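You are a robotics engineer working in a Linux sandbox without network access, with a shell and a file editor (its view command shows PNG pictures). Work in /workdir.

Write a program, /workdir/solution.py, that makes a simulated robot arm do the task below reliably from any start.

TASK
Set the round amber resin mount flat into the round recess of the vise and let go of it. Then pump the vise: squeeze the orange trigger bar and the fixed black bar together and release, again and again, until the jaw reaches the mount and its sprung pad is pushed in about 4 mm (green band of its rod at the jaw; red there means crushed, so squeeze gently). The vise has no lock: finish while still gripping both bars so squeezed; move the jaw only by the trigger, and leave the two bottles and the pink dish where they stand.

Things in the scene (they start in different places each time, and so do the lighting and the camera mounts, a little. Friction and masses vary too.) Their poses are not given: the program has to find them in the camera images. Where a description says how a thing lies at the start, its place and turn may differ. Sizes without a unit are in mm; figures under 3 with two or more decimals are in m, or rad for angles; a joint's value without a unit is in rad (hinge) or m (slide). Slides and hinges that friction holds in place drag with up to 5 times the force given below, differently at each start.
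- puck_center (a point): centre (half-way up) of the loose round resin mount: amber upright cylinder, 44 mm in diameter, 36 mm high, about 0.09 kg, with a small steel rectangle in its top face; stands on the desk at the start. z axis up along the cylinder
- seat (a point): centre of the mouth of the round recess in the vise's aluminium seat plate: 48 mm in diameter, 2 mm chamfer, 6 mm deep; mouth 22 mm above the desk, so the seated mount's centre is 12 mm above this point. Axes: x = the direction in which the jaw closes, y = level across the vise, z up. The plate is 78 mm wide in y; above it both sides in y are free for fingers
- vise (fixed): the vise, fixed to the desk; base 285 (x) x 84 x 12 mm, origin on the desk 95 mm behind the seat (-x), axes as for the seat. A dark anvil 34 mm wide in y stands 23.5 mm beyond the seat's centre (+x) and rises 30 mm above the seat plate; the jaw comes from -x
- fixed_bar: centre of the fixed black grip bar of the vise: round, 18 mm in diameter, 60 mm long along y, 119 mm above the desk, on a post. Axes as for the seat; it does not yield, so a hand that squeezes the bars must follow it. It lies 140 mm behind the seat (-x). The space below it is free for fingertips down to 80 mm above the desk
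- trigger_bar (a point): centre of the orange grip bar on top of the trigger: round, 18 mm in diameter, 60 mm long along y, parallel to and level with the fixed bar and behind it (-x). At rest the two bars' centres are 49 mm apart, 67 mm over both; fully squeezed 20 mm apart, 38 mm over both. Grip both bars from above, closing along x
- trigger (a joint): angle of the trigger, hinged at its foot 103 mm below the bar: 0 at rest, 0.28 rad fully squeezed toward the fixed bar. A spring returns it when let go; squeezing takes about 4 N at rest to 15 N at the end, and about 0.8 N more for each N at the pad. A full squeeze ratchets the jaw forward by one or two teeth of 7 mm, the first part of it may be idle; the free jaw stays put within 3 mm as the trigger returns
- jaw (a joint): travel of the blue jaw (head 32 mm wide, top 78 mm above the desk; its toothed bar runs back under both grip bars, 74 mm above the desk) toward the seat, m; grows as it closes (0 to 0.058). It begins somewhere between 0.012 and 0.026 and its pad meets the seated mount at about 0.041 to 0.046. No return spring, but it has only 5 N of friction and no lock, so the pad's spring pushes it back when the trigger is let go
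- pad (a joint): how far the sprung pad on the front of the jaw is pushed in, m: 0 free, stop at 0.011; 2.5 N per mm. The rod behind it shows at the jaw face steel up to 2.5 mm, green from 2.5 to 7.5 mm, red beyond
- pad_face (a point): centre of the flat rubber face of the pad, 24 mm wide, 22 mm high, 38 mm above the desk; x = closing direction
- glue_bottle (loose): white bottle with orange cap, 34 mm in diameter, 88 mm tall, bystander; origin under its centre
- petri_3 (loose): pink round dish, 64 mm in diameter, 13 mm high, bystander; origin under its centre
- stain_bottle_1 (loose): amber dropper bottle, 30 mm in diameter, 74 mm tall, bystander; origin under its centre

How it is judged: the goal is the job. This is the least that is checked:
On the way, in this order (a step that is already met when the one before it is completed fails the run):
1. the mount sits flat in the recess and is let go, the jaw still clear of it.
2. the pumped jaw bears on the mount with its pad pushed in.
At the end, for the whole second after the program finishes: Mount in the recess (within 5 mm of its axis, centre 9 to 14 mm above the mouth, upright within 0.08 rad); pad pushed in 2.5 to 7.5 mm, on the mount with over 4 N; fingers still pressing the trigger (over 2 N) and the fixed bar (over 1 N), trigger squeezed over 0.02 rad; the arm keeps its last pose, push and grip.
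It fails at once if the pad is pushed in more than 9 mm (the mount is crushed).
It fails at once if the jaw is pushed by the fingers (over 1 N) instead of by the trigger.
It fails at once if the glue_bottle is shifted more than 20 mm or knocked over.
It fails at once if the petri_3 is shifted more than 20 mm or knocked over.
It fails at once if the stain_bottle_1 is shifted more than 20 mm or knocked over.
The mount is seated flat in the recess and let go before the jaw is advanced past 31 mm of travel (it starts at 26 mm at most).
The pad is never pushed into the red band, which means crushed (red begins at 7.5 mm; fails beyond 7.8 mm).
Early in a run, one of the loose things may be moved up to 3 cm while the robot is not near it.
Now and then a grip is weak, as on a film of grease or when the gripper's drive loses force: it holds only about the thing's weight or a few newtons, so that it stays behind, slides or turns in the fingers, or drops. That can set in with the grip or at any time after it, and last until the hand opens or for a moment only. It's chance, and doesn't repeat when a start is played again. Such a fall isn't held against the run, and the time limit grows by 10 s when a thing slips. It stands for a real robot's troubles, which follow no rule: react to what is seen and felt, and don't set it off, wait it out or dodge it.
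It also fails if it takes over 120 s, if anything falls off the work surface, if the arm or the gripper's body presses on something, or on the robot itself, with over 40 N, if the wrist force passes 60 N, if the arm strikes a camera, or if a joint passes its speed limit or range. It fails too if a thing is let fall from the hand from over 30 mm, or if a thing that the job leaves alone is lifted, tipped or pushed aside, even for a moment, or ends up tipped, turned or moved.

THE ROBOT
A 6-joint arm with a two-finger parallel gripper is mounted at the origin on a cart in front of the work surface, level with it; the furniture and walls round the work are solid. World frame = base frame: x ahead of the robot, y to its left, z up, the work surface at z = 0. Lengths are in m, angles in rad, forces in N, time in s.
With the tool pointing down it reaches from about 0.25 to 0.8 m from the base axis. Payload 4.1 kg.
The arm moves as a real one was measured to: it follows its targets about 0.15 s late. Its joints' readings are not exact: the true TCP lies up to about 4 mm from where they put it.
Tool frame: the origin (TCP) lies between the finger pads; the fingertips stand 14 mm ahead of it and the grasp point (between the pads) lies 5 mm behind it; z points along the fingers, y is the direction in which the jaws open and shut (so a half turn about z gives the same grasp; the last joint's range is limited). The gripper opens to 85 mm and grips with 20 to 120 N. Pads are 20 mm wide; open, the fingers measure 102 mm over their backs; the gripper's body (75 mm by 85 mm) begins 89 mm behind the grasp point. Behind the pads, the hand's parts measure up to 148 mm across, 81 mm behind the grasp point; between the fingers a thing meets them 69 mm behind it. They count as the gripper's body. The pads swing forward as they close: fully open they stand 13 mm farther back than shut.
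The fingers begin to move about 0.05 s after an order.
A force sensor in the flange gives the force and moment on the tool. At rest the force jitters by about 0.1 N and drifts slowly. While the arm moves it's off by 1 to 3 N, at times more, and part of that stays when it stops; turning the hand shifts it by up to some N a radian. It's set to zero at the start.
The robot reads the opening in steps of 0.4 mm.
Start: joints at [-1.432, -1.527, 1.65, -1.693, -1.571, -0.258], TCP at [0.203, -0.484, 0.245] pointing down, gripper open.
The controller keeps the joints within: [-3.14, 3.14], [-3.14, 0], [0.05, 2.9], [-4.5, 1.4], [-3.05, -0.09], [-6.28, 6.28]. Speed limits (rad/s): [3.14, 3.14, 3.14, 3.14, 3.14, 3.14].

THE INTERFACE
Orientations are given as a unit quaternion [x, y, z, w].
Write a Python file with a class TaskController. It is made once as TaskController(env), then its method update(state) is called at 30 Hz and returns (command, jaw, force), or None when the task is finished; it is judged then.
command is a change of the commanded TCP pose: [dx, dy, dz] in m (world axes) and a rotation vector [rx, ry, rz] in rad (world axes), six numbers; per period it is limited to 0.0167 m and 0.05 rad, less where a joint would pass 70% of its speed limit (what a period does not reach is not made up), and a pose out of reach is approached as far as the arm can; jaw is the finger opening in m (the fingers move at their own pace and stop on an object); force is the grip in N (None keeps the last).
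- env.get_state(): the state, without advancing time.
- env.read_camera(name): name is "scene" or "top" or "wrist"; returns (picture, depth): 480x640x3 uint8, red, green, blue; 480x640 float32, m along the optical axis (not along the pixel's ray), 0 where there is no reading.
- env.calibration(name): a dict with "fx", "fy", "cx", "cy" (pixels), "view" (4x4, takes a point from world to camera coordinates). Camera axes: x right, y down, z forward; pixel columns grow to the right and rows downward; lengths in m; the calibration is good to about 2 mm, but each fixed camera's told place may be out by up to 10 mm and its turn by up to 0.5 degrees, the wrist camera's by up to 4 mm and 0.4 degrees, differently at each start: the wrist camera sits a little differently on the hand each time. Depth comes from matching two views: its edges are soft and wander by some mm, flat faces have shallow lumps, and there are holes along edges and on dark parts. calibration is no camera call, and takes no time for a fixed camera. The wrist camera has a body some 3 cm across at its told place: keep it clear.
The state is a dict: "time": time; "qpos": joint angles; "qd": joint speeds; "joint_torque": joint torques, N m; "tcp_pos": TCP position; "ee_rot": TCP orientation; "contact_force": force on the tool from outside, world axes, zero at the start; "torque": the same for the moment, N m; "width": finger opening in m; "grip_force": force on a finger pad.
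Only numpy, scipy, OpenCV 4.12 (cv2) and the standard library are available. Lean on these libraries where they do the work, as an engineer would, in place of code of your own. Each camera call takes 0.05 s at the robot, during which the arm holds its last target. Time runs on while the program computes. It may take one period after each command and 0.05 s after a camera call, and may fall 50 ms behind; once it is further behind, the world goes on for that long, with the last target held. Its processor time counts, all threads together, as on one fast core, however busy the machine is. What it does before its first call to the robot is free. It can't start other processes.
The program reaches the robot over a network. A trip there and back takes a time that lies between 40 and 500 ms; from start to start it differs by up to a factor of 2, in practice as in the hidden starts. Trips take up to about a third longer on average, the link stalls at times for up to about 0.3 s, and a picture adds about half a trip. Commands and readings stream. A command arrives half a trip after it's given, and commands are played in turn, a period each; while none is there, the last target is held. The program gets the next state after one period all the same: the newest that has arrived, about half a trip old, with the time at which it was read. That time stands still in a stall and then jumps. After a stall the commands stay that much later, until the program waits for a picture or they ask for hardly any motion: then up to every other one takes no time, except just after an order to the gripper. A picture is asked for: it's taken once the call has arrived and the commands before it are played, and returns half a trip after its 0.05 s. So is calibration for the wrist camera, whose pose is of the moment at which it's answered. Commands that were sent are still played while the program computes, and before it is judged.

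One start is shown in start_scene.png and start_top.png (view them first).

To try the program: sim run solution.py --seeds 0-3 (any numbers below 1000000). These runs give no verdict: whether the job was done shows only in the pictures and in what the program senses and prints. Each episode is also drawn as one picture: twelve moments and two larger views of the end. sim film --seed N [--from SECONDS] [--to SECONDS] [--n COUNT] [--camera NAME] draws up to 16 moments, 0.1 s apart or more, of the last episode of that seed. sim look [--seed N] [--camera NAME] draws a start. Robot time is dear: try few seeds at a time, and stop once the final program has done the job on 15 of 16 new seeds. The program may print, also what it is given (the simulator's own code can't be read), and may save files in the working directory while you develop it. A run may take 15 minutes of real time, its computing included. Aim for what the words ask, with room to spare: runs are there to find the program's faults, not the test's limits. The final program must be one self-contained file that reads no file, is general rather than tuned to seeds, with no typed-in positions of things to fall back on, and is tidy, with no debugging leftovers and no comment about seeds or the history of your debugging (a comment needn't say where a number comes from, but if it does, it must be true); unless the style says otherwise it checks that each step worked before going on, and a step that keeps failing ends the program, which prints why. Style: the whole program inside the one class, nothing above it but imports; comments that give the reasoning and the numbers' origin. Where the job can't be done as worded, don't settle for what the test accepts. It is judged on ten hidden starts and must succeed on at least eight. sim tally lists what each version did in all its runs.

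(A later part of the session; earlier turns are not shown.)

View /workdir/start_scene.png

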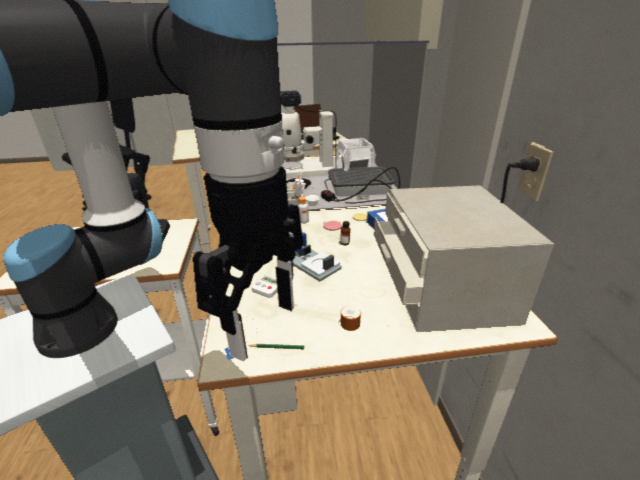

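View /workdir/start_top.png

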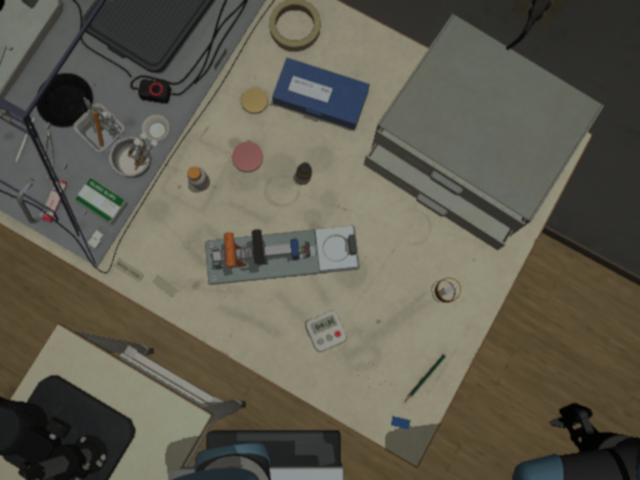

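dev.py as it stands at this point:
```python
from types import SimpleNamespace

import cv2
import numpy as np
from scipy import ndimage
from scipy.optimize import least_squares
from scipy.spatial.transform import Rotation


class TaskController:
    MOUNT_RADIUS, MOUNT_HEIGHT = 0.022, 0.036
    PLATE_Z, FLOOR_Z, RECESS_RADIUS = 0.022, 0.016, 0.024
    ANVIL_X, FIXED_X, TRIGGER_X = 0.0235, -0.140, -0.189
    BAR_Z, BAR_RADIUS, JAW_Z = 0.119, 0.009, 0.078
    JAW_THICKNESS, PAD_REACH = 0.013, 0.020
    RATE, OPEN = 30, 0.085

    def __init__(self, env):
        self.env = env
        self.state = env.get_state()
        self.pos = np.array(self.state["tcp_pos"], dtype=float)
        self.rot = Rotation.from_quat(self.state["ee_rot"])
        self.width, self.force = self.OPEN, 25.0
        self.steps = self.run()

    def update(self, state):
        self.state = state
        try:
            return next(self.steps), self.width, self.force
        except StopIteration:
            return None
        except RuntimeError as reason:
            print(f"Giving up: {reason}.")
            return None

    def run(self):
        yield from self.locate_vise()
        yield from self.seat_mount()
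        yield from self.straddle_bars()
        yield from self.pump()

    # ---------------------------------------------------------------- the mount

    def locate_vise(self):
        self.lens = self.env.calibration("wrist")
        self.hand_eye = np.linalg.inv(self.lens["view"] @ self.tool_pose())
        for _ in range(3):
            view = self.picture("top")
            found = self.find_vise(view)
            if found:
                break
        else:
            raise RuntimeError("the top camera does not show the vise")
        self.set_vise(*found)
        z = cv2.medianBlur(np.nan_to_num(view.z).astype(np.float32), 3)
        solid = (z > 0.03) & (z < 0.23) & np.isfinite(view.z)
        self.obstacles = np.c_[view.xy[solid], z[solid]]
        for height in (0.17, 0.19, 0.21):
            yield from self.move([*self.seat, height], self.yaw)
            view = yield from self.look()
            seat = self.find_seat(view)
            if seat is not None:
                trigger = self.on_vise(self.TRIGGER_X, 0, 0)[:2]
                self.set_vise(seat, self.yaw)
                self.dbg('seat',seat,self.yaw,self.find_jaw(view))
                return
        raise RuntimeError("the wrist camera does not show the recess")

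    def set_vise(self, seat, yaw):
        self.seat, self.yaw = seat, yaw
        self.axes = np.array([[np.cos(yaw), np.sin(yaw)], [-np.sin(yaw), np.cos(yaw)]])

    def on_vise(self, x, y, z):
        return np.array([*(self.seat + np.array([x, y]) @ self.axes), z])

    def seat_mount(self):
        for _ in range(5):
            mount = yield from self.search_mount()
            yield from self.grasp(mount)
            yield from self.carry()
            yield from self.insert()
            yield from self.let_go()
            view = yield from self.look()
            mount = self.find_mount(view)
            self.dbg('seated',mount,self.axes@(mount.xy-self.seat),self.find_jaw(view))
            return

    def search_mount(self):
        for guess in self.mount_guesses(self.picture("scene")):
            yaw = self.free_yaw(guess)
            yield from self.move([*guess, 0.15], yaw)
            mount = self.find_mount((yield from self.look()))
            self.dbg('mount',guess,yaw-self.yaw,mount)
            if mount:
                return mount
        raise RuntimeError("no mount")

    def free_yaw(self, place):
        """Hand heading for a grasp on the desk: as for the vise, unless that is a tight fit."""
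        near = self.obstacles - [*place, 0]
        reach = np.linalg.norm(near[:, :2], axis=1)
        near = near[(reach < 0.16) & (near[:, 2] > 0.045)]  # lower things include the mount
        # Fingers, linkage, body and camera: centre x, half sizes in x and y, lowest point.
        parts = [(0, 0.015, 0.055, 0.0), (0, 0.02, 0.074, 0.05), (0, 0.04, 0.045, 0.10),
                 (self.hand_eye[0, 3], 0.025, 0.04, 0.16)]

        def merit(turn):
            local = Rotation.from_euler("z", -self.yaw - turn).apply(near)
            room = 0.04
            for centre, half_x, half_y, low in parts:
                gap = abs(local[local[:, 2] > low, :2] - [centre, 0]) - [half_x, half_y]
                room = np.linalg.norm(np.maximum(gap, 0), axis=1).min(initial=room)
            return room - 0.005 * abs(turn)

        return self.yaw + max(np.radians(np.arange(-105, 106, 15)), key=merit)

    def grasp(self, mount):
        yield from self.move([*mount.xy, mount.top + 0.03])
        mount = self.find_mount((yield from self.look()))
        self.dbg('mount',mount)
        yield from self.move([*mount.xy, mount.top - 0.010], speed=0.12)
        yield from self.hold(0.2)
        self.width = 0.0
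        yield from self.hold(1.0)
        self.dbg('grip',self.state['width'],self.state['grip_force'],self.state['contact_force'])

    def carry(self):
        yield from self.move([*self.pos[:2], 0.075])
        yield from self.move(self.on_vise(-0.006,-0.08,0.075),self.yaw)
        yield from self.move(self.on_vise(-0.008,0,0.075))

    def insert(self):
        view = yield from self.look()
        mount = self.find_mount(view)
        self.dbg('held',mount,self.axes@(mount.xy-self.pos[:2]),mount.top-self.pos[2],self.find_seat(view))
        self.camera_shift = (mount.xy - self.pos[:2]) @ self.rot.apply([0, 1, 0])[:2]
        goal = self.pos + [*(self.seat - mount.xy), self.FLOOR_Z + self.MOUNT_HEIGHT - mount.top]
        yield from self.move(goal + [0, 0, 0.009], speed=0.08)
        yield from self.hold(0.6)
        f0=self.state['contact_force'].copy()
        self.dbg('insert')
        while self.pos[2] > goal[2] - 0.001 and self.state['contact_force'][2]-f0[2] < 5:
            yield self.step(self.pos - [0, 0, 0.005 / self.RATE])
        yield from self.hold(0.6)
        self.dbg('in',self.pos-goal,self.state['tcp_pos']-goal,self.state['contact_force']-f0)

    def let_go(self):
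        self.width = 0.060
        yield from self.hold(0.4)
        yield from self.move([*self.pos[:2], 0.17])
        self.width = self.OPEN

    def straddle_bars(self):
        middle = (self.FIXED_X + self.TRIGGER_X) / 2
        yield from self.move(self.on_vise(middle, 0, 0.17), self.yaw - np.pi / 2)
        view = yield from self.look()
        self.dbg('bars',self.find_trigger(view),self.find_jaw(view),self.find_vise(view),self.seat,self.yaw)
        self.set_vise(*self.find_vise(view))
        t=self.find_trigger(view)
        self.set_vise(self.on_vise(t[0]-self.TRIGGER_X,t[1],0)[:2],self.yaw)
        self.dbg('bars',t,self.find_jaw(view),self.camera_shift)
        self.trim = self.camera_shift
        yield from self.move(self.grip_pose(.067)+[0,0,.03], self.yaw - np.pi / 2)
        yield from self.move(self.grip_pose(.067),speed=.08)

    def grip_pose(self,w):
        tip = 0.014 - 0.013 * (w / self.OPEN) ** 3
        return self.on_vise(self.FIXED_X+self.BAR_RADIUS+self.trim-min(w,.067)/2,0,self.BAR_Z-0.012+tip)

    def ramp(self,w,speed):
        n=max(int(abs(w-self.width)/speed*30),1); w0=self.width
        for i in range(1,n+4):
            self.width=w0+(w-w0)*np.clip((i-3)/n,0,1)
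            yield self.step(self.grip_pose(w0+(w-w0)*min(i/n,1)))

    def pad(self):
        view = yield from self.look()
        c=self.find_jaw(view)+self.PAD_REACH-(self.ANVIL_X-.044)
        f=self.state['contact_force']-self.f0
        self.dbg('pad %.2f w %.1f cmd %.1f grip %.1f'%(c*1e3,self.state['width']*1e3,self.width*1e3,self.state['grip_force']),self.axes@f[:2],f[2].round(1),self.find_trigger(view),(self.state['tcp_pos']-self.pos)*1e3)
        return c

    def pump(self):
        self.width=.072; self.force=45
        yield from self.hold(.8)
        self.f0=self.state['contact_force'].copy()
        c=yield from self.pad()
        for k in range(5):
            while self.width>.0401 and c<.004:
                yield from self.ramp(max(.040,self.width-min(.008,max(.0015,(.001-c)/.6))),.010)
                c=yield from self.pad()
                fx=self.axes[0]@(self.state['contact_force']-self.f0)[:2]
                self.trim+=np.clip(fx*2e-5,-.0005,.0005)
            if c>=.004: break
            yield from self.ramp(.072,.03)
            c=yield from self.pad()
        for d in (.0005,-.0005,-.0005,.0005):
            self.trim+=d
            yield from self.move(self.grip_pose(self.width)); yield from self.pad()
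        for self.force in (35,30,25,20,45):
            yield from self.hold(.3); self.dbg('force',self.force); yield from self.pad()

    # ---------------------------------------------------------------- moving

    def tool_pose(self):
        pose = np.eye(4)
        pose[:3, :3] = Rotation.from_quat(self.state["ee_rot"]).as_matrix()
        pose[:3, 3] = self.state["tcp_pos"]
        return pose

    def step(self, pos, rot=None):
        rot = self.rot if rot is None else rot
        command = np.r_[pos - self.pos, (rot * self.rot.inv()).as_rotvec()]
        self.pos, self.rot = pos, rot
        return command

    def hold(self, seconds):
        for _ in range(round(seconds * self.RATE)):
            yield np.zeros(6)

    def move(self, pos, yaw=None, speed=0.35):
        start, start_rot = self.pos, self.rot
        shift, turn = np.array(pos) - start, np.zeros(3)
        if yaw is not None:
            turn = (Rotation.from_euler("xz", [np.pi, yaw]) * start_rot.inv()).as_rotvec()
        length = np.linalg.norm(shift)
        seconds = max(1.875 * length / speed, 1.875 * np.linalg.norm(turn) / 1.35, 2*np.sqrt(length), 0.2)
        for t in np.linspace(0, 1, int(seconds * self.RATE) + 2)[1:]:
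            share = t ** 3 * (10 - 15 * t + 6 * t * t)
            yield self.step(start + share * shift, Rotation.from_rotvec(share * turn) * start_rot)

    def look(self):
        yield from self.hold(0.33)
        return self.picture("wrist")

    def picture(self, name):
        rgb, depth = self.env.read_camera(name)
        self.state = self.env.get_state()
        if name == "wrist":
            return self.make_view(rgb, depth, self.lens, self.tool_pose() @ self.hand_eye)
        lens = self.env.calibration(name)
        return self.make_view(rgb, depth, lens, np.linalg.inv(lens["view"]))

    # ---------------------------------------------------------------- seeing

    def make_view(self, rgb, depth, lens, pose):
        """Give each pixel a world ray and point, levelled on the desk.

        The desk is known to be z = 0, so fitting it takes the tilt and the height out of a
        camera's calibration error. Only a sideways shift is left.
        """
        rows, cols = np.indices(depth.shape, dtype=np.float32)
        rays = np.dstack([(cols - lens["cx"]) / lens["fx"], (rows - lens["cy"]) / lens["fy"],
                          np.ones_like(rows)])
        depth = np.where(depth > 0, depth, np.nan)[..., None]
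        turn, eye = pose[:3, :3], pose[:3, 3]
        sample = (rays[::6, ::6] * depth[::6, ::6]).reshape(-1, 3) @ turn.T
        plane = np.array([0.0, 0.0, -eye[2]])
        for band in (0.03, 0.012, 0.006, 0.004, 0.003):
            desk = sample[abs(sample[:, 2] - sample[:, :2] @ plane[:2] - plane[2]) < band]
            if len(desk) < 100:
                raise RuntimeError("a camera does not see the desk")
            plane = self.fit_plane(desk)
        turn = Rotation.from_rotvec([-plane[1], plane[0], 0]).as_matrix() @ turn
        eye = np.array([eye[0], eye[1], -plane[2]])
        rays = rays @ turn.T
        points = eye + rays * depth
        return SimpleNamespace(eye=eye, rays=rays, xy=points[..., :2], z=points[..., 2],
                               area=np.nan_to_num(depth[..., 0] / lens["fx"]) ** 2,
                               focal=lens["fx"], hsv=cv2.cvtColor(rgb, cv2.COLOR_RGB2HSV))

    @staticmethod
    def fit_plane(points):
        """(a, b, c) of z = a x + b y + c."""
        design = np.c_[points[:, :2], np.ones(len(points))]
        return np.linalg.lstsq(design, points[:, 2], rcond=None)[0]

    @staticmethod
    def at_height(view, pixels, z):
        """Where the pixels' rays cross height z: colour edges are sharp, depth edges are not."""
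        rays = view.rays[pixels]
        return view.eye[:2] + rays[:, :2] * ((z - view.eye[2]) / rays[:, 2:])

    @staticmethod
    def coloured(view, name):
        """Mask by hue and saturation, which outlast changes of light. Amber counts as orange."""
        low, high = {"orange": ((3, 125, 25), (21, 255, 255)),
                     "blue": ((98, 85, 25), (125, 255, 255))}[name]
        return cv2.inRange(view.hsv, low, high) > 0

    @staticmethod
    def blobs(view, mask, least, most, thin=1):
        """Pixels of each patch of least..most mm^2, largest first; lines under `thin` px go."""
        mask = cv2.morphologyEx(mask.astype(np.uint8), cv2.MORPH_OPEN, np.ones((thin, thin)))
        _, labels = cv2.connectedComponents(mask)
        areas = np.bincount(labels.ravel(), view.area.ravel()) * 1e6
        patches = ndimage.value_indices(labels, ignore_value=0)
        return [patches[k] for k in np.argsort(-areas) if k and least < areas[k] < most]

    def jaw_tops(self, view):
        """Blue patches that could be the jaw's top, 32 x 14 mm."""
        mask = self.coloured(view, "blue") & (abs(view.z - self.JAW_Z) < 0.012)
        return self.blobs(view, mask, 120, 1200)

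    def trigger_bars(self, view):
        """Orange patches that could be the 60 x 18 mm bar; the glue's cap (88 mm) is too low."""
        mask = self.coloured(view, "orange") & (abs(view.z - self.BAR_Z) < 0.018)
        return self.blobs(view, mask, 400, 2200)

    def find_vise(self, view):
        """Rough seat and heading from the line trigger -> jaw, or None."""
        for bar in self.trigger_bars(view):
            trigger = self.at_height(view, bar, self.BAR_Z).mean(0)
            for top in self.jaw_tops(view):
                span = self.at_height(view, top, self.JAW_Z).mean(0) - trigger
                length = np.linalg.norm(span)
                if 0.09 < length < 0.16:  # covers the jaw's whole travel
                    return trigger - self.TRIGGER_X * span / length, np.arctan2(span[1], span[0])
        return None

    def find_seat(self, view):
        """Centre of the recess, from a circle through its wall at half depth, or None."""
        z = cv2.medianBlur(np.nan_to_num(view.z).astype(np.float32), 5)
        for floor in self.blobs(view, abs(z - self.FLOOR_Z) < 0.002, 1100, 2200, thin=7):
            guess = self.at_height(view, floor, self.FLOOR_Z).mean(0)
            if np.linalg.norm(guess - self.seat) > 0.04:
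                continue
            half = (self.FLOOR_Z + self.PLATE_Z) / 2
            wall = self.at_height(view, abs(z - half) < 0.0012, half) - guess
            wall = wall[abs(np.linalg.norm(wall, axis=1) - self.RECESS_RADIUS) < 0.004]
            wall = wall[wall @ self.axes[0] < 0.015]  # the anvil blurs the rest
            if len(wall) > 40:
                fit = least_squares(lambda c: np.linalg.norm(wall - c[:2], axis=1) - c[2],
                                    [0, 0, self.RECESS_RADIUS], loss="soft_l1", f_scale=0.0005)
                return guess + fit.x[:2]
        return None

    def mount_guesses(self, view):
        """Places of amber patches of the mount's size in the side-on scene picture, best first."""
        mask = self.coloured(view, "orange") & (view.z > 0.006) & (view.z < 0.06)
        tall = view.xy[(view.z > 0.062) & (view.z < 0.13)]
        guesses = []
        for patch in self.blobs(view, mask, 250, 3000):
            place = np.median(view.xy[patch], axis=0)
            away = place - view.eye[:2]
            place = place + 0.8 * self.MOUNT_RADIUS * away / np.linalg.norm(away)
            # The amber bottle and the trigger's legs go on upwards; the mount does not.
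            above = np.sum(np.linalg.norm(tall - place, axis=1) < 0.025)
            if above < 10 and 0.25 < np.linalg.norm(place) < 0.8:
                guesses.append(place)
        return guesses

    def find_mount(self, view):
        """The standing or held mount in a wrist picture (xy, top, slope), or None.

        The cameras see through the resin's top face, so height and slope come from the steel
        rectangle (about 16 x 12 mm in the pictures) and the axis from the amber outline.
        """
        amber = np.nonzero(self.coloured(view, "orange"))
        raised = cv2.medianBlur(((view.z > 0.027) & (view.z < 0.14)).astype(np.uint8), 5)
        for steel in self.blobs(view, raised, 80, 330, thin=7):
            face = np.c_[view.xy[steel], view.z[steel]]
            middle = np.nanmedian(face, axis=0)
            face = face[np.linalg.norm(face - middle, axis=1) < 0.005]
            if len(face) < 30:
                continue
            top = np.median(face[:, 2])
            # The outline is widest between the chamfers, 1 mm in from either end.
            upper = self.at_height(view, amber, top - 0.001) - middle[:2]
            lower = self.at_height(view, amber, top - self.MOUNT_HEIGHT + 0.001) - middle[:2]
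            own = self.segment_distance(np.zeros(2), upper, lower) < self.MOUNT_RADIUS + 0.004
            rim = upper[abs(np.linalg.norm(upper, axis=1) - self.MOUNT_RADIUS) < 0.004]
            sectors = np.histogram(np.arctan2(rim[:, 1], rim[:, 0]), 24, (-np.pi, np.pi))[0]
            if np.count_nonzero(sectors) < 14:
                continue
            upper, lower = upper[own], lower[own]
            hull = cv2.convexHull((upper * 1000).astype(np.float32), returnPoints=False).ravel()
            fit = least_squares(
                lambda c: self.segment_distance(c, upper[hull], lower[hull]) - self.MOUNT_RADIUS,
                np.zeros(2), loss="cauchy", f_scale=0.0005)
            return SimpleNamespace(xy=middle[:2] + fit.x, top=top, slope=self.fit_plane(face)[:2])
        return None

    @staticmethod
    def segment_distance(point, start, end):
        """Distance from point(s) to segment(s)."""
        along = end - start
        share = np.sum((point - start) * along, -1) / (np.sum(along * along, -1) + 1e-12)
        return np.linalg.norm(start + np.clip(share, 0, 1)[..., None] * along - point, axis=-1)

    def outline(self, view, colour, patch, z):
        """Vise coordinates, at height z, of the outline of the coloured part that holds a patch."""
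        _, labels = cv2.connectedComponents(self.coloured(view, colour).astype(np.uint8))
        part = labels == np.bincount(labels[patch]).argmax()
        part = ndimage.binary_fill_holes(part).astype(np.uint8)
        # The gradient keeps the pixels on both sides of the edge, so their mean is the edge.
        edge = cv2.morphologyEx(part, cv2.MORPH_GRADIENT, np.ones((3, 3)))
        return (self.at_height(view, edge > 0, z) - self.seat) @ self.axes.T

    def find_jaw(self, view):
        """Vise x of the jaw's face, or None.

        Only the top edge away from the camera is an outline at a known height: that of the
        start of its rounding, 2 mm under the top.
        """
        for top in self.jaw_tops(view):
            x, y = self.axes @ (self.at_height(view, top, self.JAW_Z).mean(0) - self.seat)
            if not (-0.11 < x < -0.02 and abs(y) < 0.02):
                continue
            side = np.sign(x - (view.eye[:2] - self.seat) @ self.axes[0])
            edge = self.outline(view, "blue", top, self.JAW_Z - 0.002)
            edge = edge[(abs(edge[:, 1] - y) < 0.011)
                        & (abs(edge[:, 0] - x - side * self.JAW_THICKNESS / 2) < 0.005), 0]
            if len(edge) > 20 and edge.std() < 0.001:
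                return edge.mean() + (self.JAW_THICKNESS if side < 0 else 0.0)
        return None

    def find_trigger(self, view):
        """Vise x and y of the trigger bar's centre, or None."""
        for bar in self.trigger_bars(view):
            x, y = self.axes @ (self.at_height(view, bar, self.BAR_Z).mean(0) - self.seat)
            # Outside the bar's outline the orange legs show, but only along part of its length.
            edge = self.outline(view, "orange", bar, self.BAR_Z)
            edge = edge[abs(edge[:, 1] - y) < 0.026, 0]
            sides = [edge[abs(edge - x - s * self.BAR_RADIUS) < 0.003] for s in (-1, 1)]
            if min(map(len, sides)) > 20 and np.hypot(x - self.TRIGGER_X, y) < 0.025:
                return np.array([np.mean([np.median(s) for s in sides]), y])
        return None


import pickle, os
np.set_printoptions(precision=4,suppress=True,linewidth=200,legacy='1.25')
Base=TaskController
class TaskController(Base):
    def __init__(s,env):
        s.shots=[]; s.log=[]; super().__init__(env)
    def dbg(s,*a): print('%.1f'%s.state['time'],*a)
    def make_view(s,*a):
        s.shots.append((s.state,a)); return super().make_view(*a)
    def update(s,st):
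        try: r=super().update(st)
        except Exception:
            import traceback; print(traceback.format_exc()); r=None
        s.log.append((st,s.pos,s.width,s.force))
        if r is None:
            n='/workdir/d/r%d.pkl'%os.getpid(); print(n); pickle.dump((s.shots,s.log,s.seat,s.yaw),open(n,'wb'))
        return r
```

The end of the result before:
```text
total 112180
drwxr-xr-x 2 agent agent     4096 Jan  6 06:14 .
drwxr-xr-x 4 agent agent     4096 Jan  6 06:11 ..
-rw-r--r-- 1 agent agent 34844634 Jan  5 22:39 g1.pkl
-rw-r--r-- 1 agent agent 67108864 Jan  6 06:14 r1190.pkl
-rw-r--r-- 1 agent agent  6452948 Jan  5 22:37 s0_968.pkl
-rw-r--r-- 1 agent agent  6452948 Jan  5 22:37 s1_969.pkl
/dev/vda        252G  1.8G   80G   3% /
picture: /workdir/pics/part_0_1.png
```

```bash
cd /workdir; cat > part_head.txt <<'E'
from collections import deque
from types import SimpleNamespace

import cv2
import numpy as np
from scipy import ndimage
from scipy.optimize import least_squares
from scipy.spatial.transform import Rotation


class TaskController:
    """Seat the resin mount in the vise, then pump the jaw until its pad is 4 mm in.

    The fixed cameras only say where to look. All that needs a millimetre is a difference between
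    two things seen by the wrist camera, so that its mounting error and the arm's cancel. The link
    is too slow for a fast feedback loop, so the robot makes a move that is safe whatever happens,
    stops, and measures. The steps are generators that yield one command per period.

    Lengths are in m. "Vise coordinates" start at the seat, with x the way the jaw closes.
    """

    # From the task description.
    RATE, OPEN = 30, 0.085
    MOUNT_RADIUS, MOUNT_HEIGHT = 0.022, 0.036
    PLATE_Z, FLOOR_Z, RECESS_RADIUS = 0.022, 0.016, 0.024
    ANVIL_X, FIXED_X, TRIGGER_X = 0.0235, -0.140, -0.189
    BAR_Z, BAR_RADIUS, JAW_Z = 0.119, 0.009, 0.078
    BARS_REST, BARS_SHUT = 0.067, 0.038
    PAD_RED = 0.0075

    # Measured in wrist pictures: the blue outline's length in x, the way from its front edge to
    # the free pad's face, and the jaw's travel per unit of closing of the fingers.
    JAW_THICKNESS, PAD_REACH, LEVER = 0.013, 0.020, 0.67

    # The pad: aim, least that will do, and the most that a step into the unknown may give.
    PAD_GOAL, PAD_ENOUGH, PAD_CEILING = 0.0043, 0.0037, 0.0052
    LOOK_Z = 0.17  # the open fingertips clear the bars, the tallest part, by 40 mm
    GRIP_DEPTH = 0.010  # TCP under the mount's top: the tips end 8 mm above the seat plate

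    def __init__(self, env):
        self.env = env
        self.state = env.get_state()
        self.pos = np.array(self.state["tcp_pos"], dtype=float)  # pos, rot: as commanded
        self.rot = Rotation.from_quat(self.state["ee_rot"])
        self.width, self.force = self.OPEN, 25.0  # ample for a mount that weighs 0.9 N
        # The orders that a reading may still answer to: a slow trip plus a stall.
        self.recent_widths = deque([self.OPEN], maxlen=self.RATE + 6)
        self.lens = self.hand_eye = None  # wrist camera
        self.seat = self.yaw = self.axes = None  # vise
        self.obstacles = None
        self.mid_grip = None  # a point midway between the pads, in wrist camera coordinates
        self.bar_face = None  # outer side of the fixed bar, in the arm's own coordinates
        self.steps = self.run()

    def update(self, state):
        self.state = state
        try:
            command = next(self.steps)
        except StopIteration:
            return None
        except RuntimeError as reason:
            print(f"Giving up: {reason}.")
            return None
        self.recent_widths.append(self.width)
        return command, self.width, self.force

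    def run(self):
        self.lens = self.env.calibration("wrist")
        self.hand_eye = np.linalg.inv(self.lens["view"] @ self.tool_pose())
        self.survey()
        yield from self.locate_seat()
        yield from self.seat_mount()
        yield from self.straddle_bars()
        yield from self.pump()

    # ---------------------------------------------------------------- finding the vise

    def survey(self):
        """Take the vise's rough pose and a map of what is in the way from the top camera."""
        for _ in range(3):
            view = self.picture("top")
            found = self.find_vise(view)
            if found:
                break
        else:
            raise RuntimeError("the top camera does not show the vise")
        self.set_vise(*found)
        # Only things taller than the mount, so that it is no obstacle to itself, and the plate.
        z = cv2.medianBlur(np.nan_to_num(view.z).astype(np.float32), 3)
        tall = (z > 0.045) & (z < 0.23) & np.isfinite(view.z)
        grid = np.linspace(-0.039, 0.039, 9)
        plate = [self.on_vise(x, y, self.PLATE_Z) for x in grid for y in grid]
        self.obstacles = np.vstack([np.c_[view.xy[tall], z[tall]], plate])

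    def locate_seat(self):
        """Measure the recess with the hand turned as it will be when it holds the mount there."""
        for extra in (0.0, 0.02, 0.04):
            yield from self.move(self.on_vise(0, 0, self.LOOK_Z + extra), self.yaw)
            seat = self.find_seat((yield from self.look()))
            if seat is not None:
                self.set_vise(seat, self.yaw)
                return
        raise RuntimeError("the wrist camera does not show the recess")

    def set_vise(self, seat, yaw):
        self.seat, self.yaw = seat, yaw
        self.axes = np.array([[np.cos(yaw), np.sin(yaw)], [-np.sin(yaw), np.cos(yaw)]])

    def on_vise(self, x, y, z):
        return np.array([*(self.seat + np.array([x, y]) @ self.axes), z])

    # ---------------------------------------------------------------- seating the mount

    def seat_mount(self):
        """Pick and place until the released mount is seen to sit flat, wherever a slip left it."""
        mount = yield from self.search_desk()
        for _ in range(5):
            if (yield from self.grasp(mount)) and (yield from self.carry()):
                yield from self.insert()
            yield from self.let_go()
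            mount = self.find_mount((yield from self.look())) or (yield from self.search_desk())
            if self.is_seated(mount):
                print("The mount is seated and released.")
                return
            print("The mount is not seated; taking it again.")
        raise RuntimeError("the mount would not go into the recess")

    def is_seated(self, mount):
        """With one edge up on the rim, the top's middle would be 3 mm high and slope by 0.14."""
        return (np.linalg.norm(mount.xy - self.seat) < 0.004
                and abs(mount.top - self.FLOOR_Z - self.MOUNT_HEIGHT) < 0.0015
                and np.linalg.norm(mount.slope) < 0.1)

    def search_desk(self):
        """Hover over each amber patch of the scene picture until the wrist camera confirms one."""
        for _ in range(3):
            for guess in self.mount_guesses(self.picture("scene"))[:3]:
                yield from self.move([*guess, self.LOOK_Z], self.free_yaw(guess))
                mount = self.find_mount((yield from self.look()))
                if mount:
                    return mount
            # Over the seat the arm hides nothing from the scene camera, and sees the vise.
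            yield from self.move(self.on_vise(0, 0, self.LOOK_Z), self.yaw)
            mount = self.find_mount((yield from self.look()))
            if mount:
                return mount
        raise RuntimeError("no upright mount is to be seen")

    def free_yaw(self, place):
        """Hand heading for a grasp: as for the vise, unless another one has more room."""
        if np.linalg.norm(place - self.seat) < 0.04:
            return self.yaw
        near = self.obstacles - [*place, 0]
        near = near[np.linalg.norm(near[:, :2], axis=1) < 0.16]
        # Fingers, linkage, body and camera: centre x, half sizes in x and y, lowest point.
        parts = [(0, 0.015, 0.055, 0.0), (0, 0.02, 0.074, 0.05), (0, 0.04, 0.045, 0.10),
                 (self.hand_eye[0, 3], 0.025, 0.04, 0.16)]

        def merit(turn):
            local = Rotation.from_euler("z", -self.yaw - turn).apply(near)
            room = 0.035  # more than this is worth nothing: the map is good to about 15 mm
            for centre, half_x, half_y, low in parts:
                gap = abs(local[local[:, 2] > low, :2] - [centre, 0]) - [half_x, half_y]
                room = np.linalg.norm(np.maximum(gap, 0), axis=1).min(initial=room)
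            return room - 0.005 * abs(turn)

        return self.yaw + max(np.radians(np.arange(-105, 106, 15)), key=merit)

    def grasp(self, mount):
        """Grip the mount, after a last close look in case it was moved. True if it is held."""
        yaw = self.free_yaw(mount.xy)
        yield from self.move([*mount.xy, self.LOOK_Z], yaw)
        yield from self.move([*mount.xy, mount.top + 0.025])
        mount = self.find_mount((yield from self.look()))
        if not mount or np.linalg.norm(mount.xy - self.pos[:2]) > 0.008:
            return False
        descent = self.move([*mount.xy, mount.top - self.GRIP_DEPTH], speed=0.06)
        if not (yield from self.unless(self.touch_test(12), descent)):
            return False
        self.width = 0.030
        yield from self.settle(0.6)  # the fingers close at about 145 mm/s
        return self.holds_mount()

    def holds_mount(self):
        """The soft pads read 42 mm on the 44 mm mount; without it they shut further."""
        return 0.039 < self.state["width"] < 0.05 and self.state["grip_force"] > 10

    def carry(self):
        """Bring the mount over the seat by a free side of the plate. True if it is still held.

        It hangs 25 mm above what it crosses: it can slide 22 mm before it leaves the fingers.
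        It stops 8 mm short of the seat's centre, about midway between the anvil and the pad.
        """
        start = self.pos
        hover = self.on_vise(-0.008, 0, 0)[:2]

        def highest(gate):
            near = self.segment_distance(self.obstacles[:, :2], start[:2], gate) < 0.045
            return self.obstacles[near, 2].max(initial=self.PLATE_Z)

        route, ground = [hover], self.PLATE_Z
        if np.linalg.norm(start[:2] - self.seat) > 0.04:
            gate = min((self.on_vise(-0.008, y, 0)[:2] for y in (-0.075, 0.075, -0.1, 0.1)),
                       key=lambda g: highest(g) + 0.1 * np.linalg.norm(g - start[:2]))
            route, ground = [gate, hover], highest(gate)
        z = ground + 0.025 + self.MOUNT_HEIGHT - self.GRIP_DEPTH
        yield from self.move([*start[:2], max(z, start[2] + 0.01)])
        yield from self.settle()
        for place in route:
            if not self.holds_mount():
                yield from self.put_back(start)
                return False
            yield from self.move([*place, self.pos[2]], self.yaw, speed=0.25)
        return True

    def put_back(self, place):
        """A mount that hangs in a weak grip is taken back down, never let go in the air."""
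        print("The grip on the mount gave way.")
        if self.state["width"] > 0.035:
            yield from self.move([*place[:2], self.pos[2]], speed=0.15)
            yield from self.lower(place[2], speed=0.01)

    def insert(self):
        """Steer the mount, as seen in the fingers, to 3 mm over the mouth; then feel it down."""
        for bottom in (self.PLATE_Z + 0.003, self.FLOOR_Z):
            view = yield from self.look()
            mount = self.find_mount(view)
            if self.state["width"] < 0.035:
                print("The mount slipped out.")
                return
            if mount:
                top = np.array([*mount.xy, mount.top])
                self.mid_grip = view.turn.T @ (top - view.eye)
                # Aim the foot if the mount has turned; slopes under 0.07 are depth noise.
                turned = np.linalg.norm(mount.slope) > 0.07
                axis = np.array([*(-mount.slope * turned), 1.0])
                foot = top - self.MOUNT_HEIGHT * axis / np.linalg.norm(axis)
            else:
                foot = self.pos + [0, 0, self.GRIP_DEPTH - self.MOUNT_HEIGHT]
            goal = self.pos + self.on_vise(0, 0, bottom) - foot
            yield from self.move([*goal[:2], self.pos[2]])
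            if bottom == self.FLOOR_Z or not mount:
                yield from self.lower(goal[2] + self.FLOOR_Z - bottom)
                return
            yield from self.move(goal + [0, 0, self.MOUNT_RADIUS * np.hypot(*axis[:2])], speed=0.05)

    def lower(self, z, speed=0.003):
        """Sink to height z or until something bears, then take the load off.

        The arm gives about 1 mm per 15 N, so at 3 mm/s even a second's delay stays under 60 N.
        """
        touched = self.touch_test(4)
        while self.pos[2] > z and not touched():
            yield self.step(self.pos - [0, 0, speed / self.RATE])
        if not touched():
            yield from self.settle()
        if touched():
            yield from self.move([*self.pos[:2], self.state["tcp_pos"][2]])

    def let_go(self):
        """Open by just 9 mm a side, as a bottle may stand close, and rise straight up."""
        self.width = max(self.width, 0.062)
        yield from self.hold(0.4)
        yield from self.move([*self.pos[:2], self.LOOK_Z])
        self.width = self.OPEN

    # ---------------------------------------------------------------- pumping

    def straddle_bars(self):
        """Lower the open fingers round both bars, turned so that the camera is near the jaw."""
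        middle = (self.FIXED_X + self.TRIGGER_X) / 2
        for _ in range(4):
            yield from self.move(self.on_vise(middle, 0, self.LOOK_Z), self.yaw - np.pi / 2)
            view = yield from self.look()
            found = self.find_vise(view)
            if not found:
                continue
            self.set_vise(*found)
            if not self.anchor_on_trigger(view):
                continue
            # Where the camera saw the held mount is where the fingers' middle really is.
            error = 0.0
            if self.mid_grip is not None:
                error = (view.eye + view.turn @ self.mid_grip - self.pos)[:2] @ self.axes[0]
            self.bar_face = self.on_vise(self.FIXED_X + self.BAR_RADIUS - error, 0, self.BAR_Z)
            goal = self.grip_pose(self.BARS_REST)
            yield from self.move(goal + [0, 0, 0.022], self.yaw - np.pi / 2)
            yield from self.settle()
            touched = self.touch_test(8)
            yield from self.unless(touched, self.move(goal, speed=0.04))
            if not touched():
                view = yield from self.look()
                if not touched() and self.anchor_on_trigger(view):
                    return
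            yield from self.move([*self.pos[:2], self.LOOK_Z])
        raise RuntimeError("the fingers could not be set round the bars")

    def anchor_on_trigger(self, view):
        """Tie vise coordinates to the resting trigger as this view shows it. True if it does."""
        trigger = self.find_trigger(view)
        if trigger is not None:
            self.set_vise(self.on_vise(trigger[0] - self.TRIGGER_X, trigger[1], 0)[:2], self.yaw)
        return trigger is not None

    def grip_pose(self, width):
        """TCP that keeps one pad still on the fixed bar, its tip 12 mm under the bar's axis.

        The tips stand 14 mm ahead when shut and 13 mm less when open; a cubic stands in for the
        arc of their linkage.
        """
        width = min(width, self.BARS_REST)
        tip = 0.014 - 0.013 * (width / self.OPEN) ** 3
        return self.bar_face + [*(-self.axes[0] * width / 2), tip - 0.012]

    def pump(self):
        """Squeeze and release until one squeeze ends with the pad at its goal, and keep that."""
        self.force = 40.0  # 15 N for the trigger + 0.8 x 25 N for the stiffest jaw, and a bit
        start = yield from self.measure_pad()
        fruitless = 0
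        for _ in range(12):
            pad, held = yield from self.squeeze(start)
            if held and pad >= self.PAD_ENOUGH:
                print(f"Done: holding the pad {pad * 1000:.1f} mm in.")
                return
            if held and start + 0.002 < pad < -0.003:
                # The free jaw's drag is now known. Allow just that and 2 N per mm of pad, up to
                # 6 mm: a second guard against crushing that does not depend on the camera.
                self.force = max(20.0, self.state["grip_force"] + 12)
            fruitless = 0 if pad > start + 0.001 else fruitless + 1
            yield from self.close_to(self.BARS_REST + (0.005 if held else 0.015), speed=0.04)
            if fruitless == 4:
                break
            start = yield from self.measure_pad()
        raise RuntimeError("pumping does not bring the pad to its goal")

    def squeeze(self, pad):
        """One squeeze, to the pad's goal or the trigger's end: (pad, whether the grip held).

        When the pawl will bite is not known, so each step is only as long as would be safe if
        it bit at once. Far from the mount that is a whole stroke.
        """
        start, biting, stalls = pad, False, 0
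        while stalls < 4:
            aim = self.PAD_GOAL if biting else max(self.PAD_CEILING, pad + 0.0008)
            width = min(self.state["width"], self.BARS_REST) - (aim - pad) / self.LEVER
            width = max(width, self.BARS_SHUT)
            if not (yield from self.unless(self.forced_open, self.close_to(width, speed=0.016))):
                print("The grip on the bars gave way.")
                return pad, False
            pad = yield from self.measure_pad()
            biting = pad > start + 0.0003  # pictures of a jaw at rest agree to 0.1 mm
            if self.state["width"] > width + 0.0015:
                if self.state["grip_force"] < 0.6 * self.force:
                    print("The grip on the bars is weak.")
                    return pad, False
                if pad < self.PAD_ENOUGH:
                    self.force += 3
                    stalls += 1
                    self.width = self.state["width"]
                    continue
                self.width = self.state["width"] - 0.0005
            else:
                self.follow_bar()
            if biting and pad >= self.PAD_ENOUGH:
                pad, held = yield from self.confirm_hold()
                if pad >= self.PAD_ENOUGH or not held:
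                    return pad, held
            if width == self.BARS_SHUT:
                return pad, biting
        return pad, False

    def confirm_hold(self):
        """Even out the grip, and check that both fingers press and the pad stays: (pad, held)."""
        for _ in range(3):
            yield from self.move(self.grip_pose(self.width))
            pad = yield from self.measure_pad()
            if self.state["width"] > self.width + 0.002:
                break
            # The grip reading is the pads' mean; their difference bends the arm, 9 N per mm.
            uneven = 9000 * abs((self.state["tcp_pos"] - self.pos)[:2] @ self.axes[0])
            if self.state["grip_force"] - uneven / 2 > 6:
                return pad, True
            self.follow_bar()
        return pad, False

    def follow_bar(self):
        """Shift the target to where the bars have pushed the arm, which unloads the wrist."""
        give = (self.state["tcp_pos"] - self.pos)[:2] @ self.axes[0]
        self.bar_face[:2] += np.clip(give, -0.002, 0.002) * self.axes[0]

    def forced_open(self):
        return (self.state["width"] > max(self.recent_widths) + 0.003
                and self.state["grip_force"] < 0.6 * self.force)

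    def close_to(self, width, speed):
        """Ramp the opening while the hand follows the fixed bar.

        The arm is 0.15 s late and the fingers 0.05 s, so the arm is given 3 periods' lead.
        """
        start = self.width
        offset = self.pos - self.grip_pose(start)
        count = max(round(abs(width - start) / speed * self.RATE), 4)
        for period in range(1, count + 4):
            arm, fingers = np.clip([period / count, (period - 3) / count], 0, 1)
            self.width = start + (width - start) * fingers
            yield self.step(self.grip_pose(start + (width - start) * arm) + offset * (1 - arm))

    def measure_pad(self):
        """How far the pad is pushed in; negative for the gap that is left.

        The jaw hides the rod from the hand, so this goes by where the jaw is: the pad's face
        stops on the mount, and the mount on the anvil.
        """
        for _ in range(3):
            jaw = self.find_jaw((yield from self.look()))
            if jaw is not None:
                pad = jaw + self.PAD_REACH - (self.ANVIL_X - 2 * self.MOUNT_RADIUS)
                if pad > self.PAD_RED:
                    raise RuntimeError("the pad is in its red band")
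                return pad
        raise RuntimeError("the wrist camera does not show the jaw")

    # ---------------------------------------------------------------- moving

    def tool_pose(self):
        pose = np.eye(4)
        pose[:3, :3] = Rotation.from_quat(self.state["ee_rot"]).as_matrix()
        pose[:3, 3] = self.state["tcp_pos"]
        return pose

    def step(self, pos, rot=None):
        """The command that takes the target to this pose."""
        rot = self.rot if rot is None else rot
        command = np.r_[pos - self.pos, (rot * self.rot.inv()).as_rotvec()]
        self.pos, self.rot = pos, rot
        return command

    def move(self, pos, yaw=None, speed=0.35):
        """Straight minimum-jerk move, tool down, its x axis at heading `yaw`.

        The peak speed is 1.875 times the mean. 0.35 m/s and 1.35 rad/s stay inside the limits
        per period, so no part of a command is lost. Short moves are slowed to 1.5 m/s^2.
        """
        start, start_rot = self.pos, self.rot
        shift, turn = np.array(pos) - start, np.zeros(3)
        if yaw is not None:
            turn = (Rotation.from_euler("xz", [np.pi, yaw]) * start_rot.inv()).as_rotvec()
        length = np.linalg.norm(shift)
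        seconds = max(1.875 * length / speed, 1.875 * np.linalg.norm(turn) / 1.35,
                      2 * np.sqrt(length))
        for t in np.linspace(0, 1, int(seconds * self.RATE) + 3)[1:]:
            share = t ** 3 * (10 - 15 * t + 6 * t * t)
            yield self.step(start + share * shift, Rotation.from_rotvec(share * turn) * start_rot)

    def hold(self, seconds):
        for _ in range(round(seconds * self.RATE)):
            yield np.zeros(6)

    def settle(self, seconds=0.3):
        """Come to rest and get a reading of that: this call is answered after all commands."""
        yield from self.hold(seconds)
        self.env.calibration("wrist")
        self.state = self.env.get_state()

    def touch_test(self, newtons):
        """A test for contact, against the force as it is now since the sensor's zero wanders."""
        zero = np.array(self.state["contact_force"])
        return lambda: np.linalg.norm(self.state["contact_force"] - zero) > newtons

    @staticmethod
    def unless(trouble, motion):
        """Play a motion, breaking off at trouble. True if it ran to its end."""
        for command in motion:
            yield command
            if trouble():
                return False
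        return True

    def look(self):
        yield from self.hold(0.33)  # twice the arm's lag
        return self.picture("wrist")

    def picture(self, name):
        rgb, depth = self.env.read_camera(name)
        self.state = self.env.get_state()
        if name == "wrist":
            return self.make_view(rgb, depth, self.lens, self.tool_pose() @ self.hand_eye)
        lens = self.env.calibration(name)
        return self.make_view(rgb, depth, lens, np.linalg.inv(lens["view"]))

E
python3 - <<'E'
s=open('part_see.txt').read()
s=s.replace('''SimpleNamespace(eye=eye, rays=rays, xy=points[..., :2], z=points[..., 2],
                               area=np.nan_to_num(depth[..., 0] / lens["fx"]) ** 2,
                               focal=lens["fx"], hsv=''','''SimpleNamespace(eye=eye, turn=turn, rays=rays, xy=points[..., :2], z=points[..., 2],
                               area=np.nan_to_num(depth[..., 0] / lens["fx"]) ** 2,
                               hsv=''')
open('solution.py','w').write(open('part_head.txt').read()+s)
E
cat > part_dbg.txt <<'E'


import pickle, os
np.set_printoptions(precision=4,suppress=True,linewidth=200,legacy='1.25')
Base=TaskController
class TaskController(Base):
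    EPI=False
    def __init__(s,env):
        s.shots=[]; s.log=[]; super().__init__(env)
    def dbg(s,*a): print('%.1f'%s.state['time'],*a)
    def make_view(s,rgb,d,l,p):
        s.shots.append((s.state,(rgb,d,l,p))); v=super().make_view(rgb,d,l,p); s.v=v
        q=abs(s.state['qd']).max()
        if q>.01: s.dbg('MOVING',q,(s.state['tcp_pos']-s.pos)*1e3)
        return v
    def find_seat(s,v):
        r=super().find_seat(v); s.dbg('seat',r,s.seat,round(s.yaw,3)); return r
    def free_yaw(s,p):
        r=super().free_yaw(p)
        if r!=s.yaw: s.dbg('yaw',p,round(r-s.yaw,2))
        return r
    def find_mount(s,v):
        m=super().find_mount(v)
        if m: s.dbg('mount',m.xy,'seat',(s.axes@(m.xy-s.seat)*1e3).round(1),'hand',(s.axes@(m.xy-s.pos[:2])*1e3).round(1),'top %.1f z %.1f'%(m.top*1e3,s.pos[2]*1e3),m.slope.round(2),'w %.1f g %.1f'%(s.state['width']*1e3,s.state['grip_force']))
        else: s.dbg('no mount')
        return m
    def is_seated(s,m):
        j=s.find_jaw(s.v)
        if j: s.dbg('pad by seat %.2f'%((j+s.PAD_REACH+.0205)*1e3))
        return super().is_seated(m)
    def measure_pad(s):
        c=yield from super().measure_pad()
        d=(s.state['tcp_pos']-s.pos)*1e3
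        s.dbg('pad %.2f w %.1f/%.1f g %.1f/%.0f give %.2f %.2f'%(c*1e3,s.state['width']*1e3,s.width*1e3,s.state['grip_force'],s.force,d[:2]@s.axes[0],d[2]))
        return c
    def run(s):
        yield from super().run()
        if s.EPI:
            yield from s.close_to(.08,.03); yield from s.measure_pad()
            yield from s.move([*s.pos[:2],.17]); s.width=.085
            yield from s.move(s.on_vise(-.035-.0155,0.0,.15)); yield from s.look()
            yield from s.move(s.on_vise(-.035-.0155,0.06,.15)); yield from s.look()
            yield from s.move(s.grip_pose(.07)+[0,0,.04]); yield from s.move(s.grip_pose(.07)); yield from s.measure_pad()
    def update(s,st):
        try: r=super().update(st)
        except Exception:
            import traceback; print(traceback.format_exc()); r=None
        s.log.append((st,s.pos,s.width,s.force))
        if r is None:
            n='/workdir/d/r%d.pkl'%os.getpid(); print(n)
            sh=s.shots if len(s.shots)<=26 else s.shots[:21]+s.shots[-5:]
            pickle.dump((sh,s.log,s.seat,s.yaw),open(n,'wb'))
        return r
E
cat solution.py part_dbg.txt | sed 's/EPI=False/EPI=True/' > dev.py; sim run dev.py --seeds 2-3
```

```text
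seed 2: ran (55.41 s, 0.15 s of it while the program computed)
  peaks (forces smoothed over 0.04 s; joint_speed as a share of its limit): {'wrist_N': 17.59, 'joint_speed': 0.48}
  printed:
    4.3 seat [ 0.615  -0.1252] [ 0.6142 -0.1351] -1.812
    6.5 mount [ 0.4745 -0.2209] seat [ 126.5 -113.6] hand [-4.7  5. ] top 36.2 z 170.0 [0.03 0.  ] w 84.9 g 0.0
    8.1 mount [ 0.4743 -0.2199] seat [ 125.6 -114. ] hand [-0.9 -0.4] top 36.2 z 61.2 [-0.01  0.01] w 84.9 g 0.0
    13.9 mount [ 0.6164 -0.117 ] seat [-8.3 -0.6] hand [-0.3 -0.6] top 82.0 z 73.0 [0.01 0.02] w 41.7 g 26.1
    15.7 mount [ 0.6155 -0.1261] seat [0.7 0.6] hand [0.5 0. ] top 61.0 z 52.0 [-0. -0.] w 41.7 g 26.1
    21.3 mount [ 0.6146 -0.1244] seat [-0.7 -0.6] hand [-0.2 -0.6] top 52.0 z 170.0 [0.02 0.02] w 84.9 g 0.0
    21.3 pad by seat -28.59
    The mount is seated and released.
    28.1 pad -30.56 w 84.9/85.0 g 0.0/40 give 0.00 0.00
    32.1 pad -22.14 w 38.4/38.0 g 13.9/40 give -1.15 1.08
    33.8 pad -22.33 w 72.0/72.0 g 0.0/26 give -0.00 -0.00
    36.9 pad -8.48 w 38.4/38.0 g 16.7/26 give -0.43 0.83
    38.8 pad -8.64 w 72.0/72.0 g 0.0/29 give -0.00 0.00
    41.3 pad -0.45 w 46.9/46.3 g 18.3/29 give -0.19 0.81
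    42.6 pad 3.30 w 40.2/39.8 g 25.4/29 give -0.31 0.99
    43.6 pad 3.79 w 39.1/38.7 g 27.4/29 give -0.15 1.02
    44.5 pad 3.67 w 39.1/38.7 g 27.6/29 give -0.11 1.02
    45.5 pad 4.01 w 38.7/38.2 g 28.5/29 give -0.09 1.03
    46.3 pad 3.95 w 38.7/38.2 g 28.5/29 give -0.09 1.02
    Done: holding the pad 3.9 mm in.
    48.6 pad 2.48 w 80.1/80.0 g 0.0/29 give 0.01 0.00
    53.9 pad 2.45 w 84.9/85.0 g 0.0/29 give -0.00 0.02
    /workdir/d/r1269.pkl
seed 3: ran (54.93 s, 0.07 s of it while the program computed)
  peaks (forces smoothed over 0.04 s; joint_speed as a share of its limit): {'wrist_N': 14.26, 'joint_speed': 0.48}
  printed:
    3.8 seat [ 0.596  -0.1526] [ 0.5943 -0.158 ] -1.536
    5.8 mount [ 0.4394 -0.247 ] seat [  88.9 -159.7] hand [1.4 3.1] top 36.3 z 170.0 [0.01 0.04] w 84.9 g 0.0
    7.3 mount [ 0.4395 -0.2464] seat [  88.3 -159.7] hand [-0.6  0.1] top 36.3 z 61.3 [ 0.   -0.02] w 84.9 g 0.0
    12.6 no mount
    25.6 mount [ 0.5954 -0.1532] seat [ 0.5 -0.6] hand [ 0.5 -0.6] top 52.2 z 170.0 [-0.02  0.01] w 84.9 g 0.0
    25.6 pad by seat -23.05
    The mount is seated and released.
    31.6 pad -23.31 w 84.9/85.0 g 0.0/40 give -0.01 0.01
    35.4 pad -14.11 w 38.4/38.0 g 13.8/40 give -0.69 0.66
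    37.0 pad -14.21 w 72.0/72.0 g 0.0/26 give 0.00 0.01
    39.9 pad -0.25 w 38.4/38.0 g 14.4/26 give -0.21 0.73
    40.8 pad -0.40 w 38.4/38.0 g 14.7/26 give -0.13 0.74
    42.5 pad -0.32 w 72.0/72.0 g 0.0/26 give -0.00 0.01
    44.1 pad 0.60 w 59.0/58.8 g 13.3/26 give 0.10 0.48
    45.2 pad 3.12 w 53.9/53.5 g 16.6/26 give -0.13 0.58
    46.1 pad 3.82 w 52.4/52.1 g 18.1/26 give -0.09 0.62
    46.7 pad 3.78 w 52.4/52.1 g 18.1/26 give -0.08 0.62
    Done: holding the pad 3.8 mm in.
    48.5 pad 1.54 w 80.1/80.0 g 0.0/26 give -0.00 0.00
    53.5 pad 1.64 w 84.9/85.0 g 0.0/26 give 0.01 0.03
    /workdir/d/r1270.pkl
seed 2 drawn, picture: /workdir/pics/film_6_2.png
seed 3 drawn, picture: /workdir/pics/film_6_3.png
2 run
```

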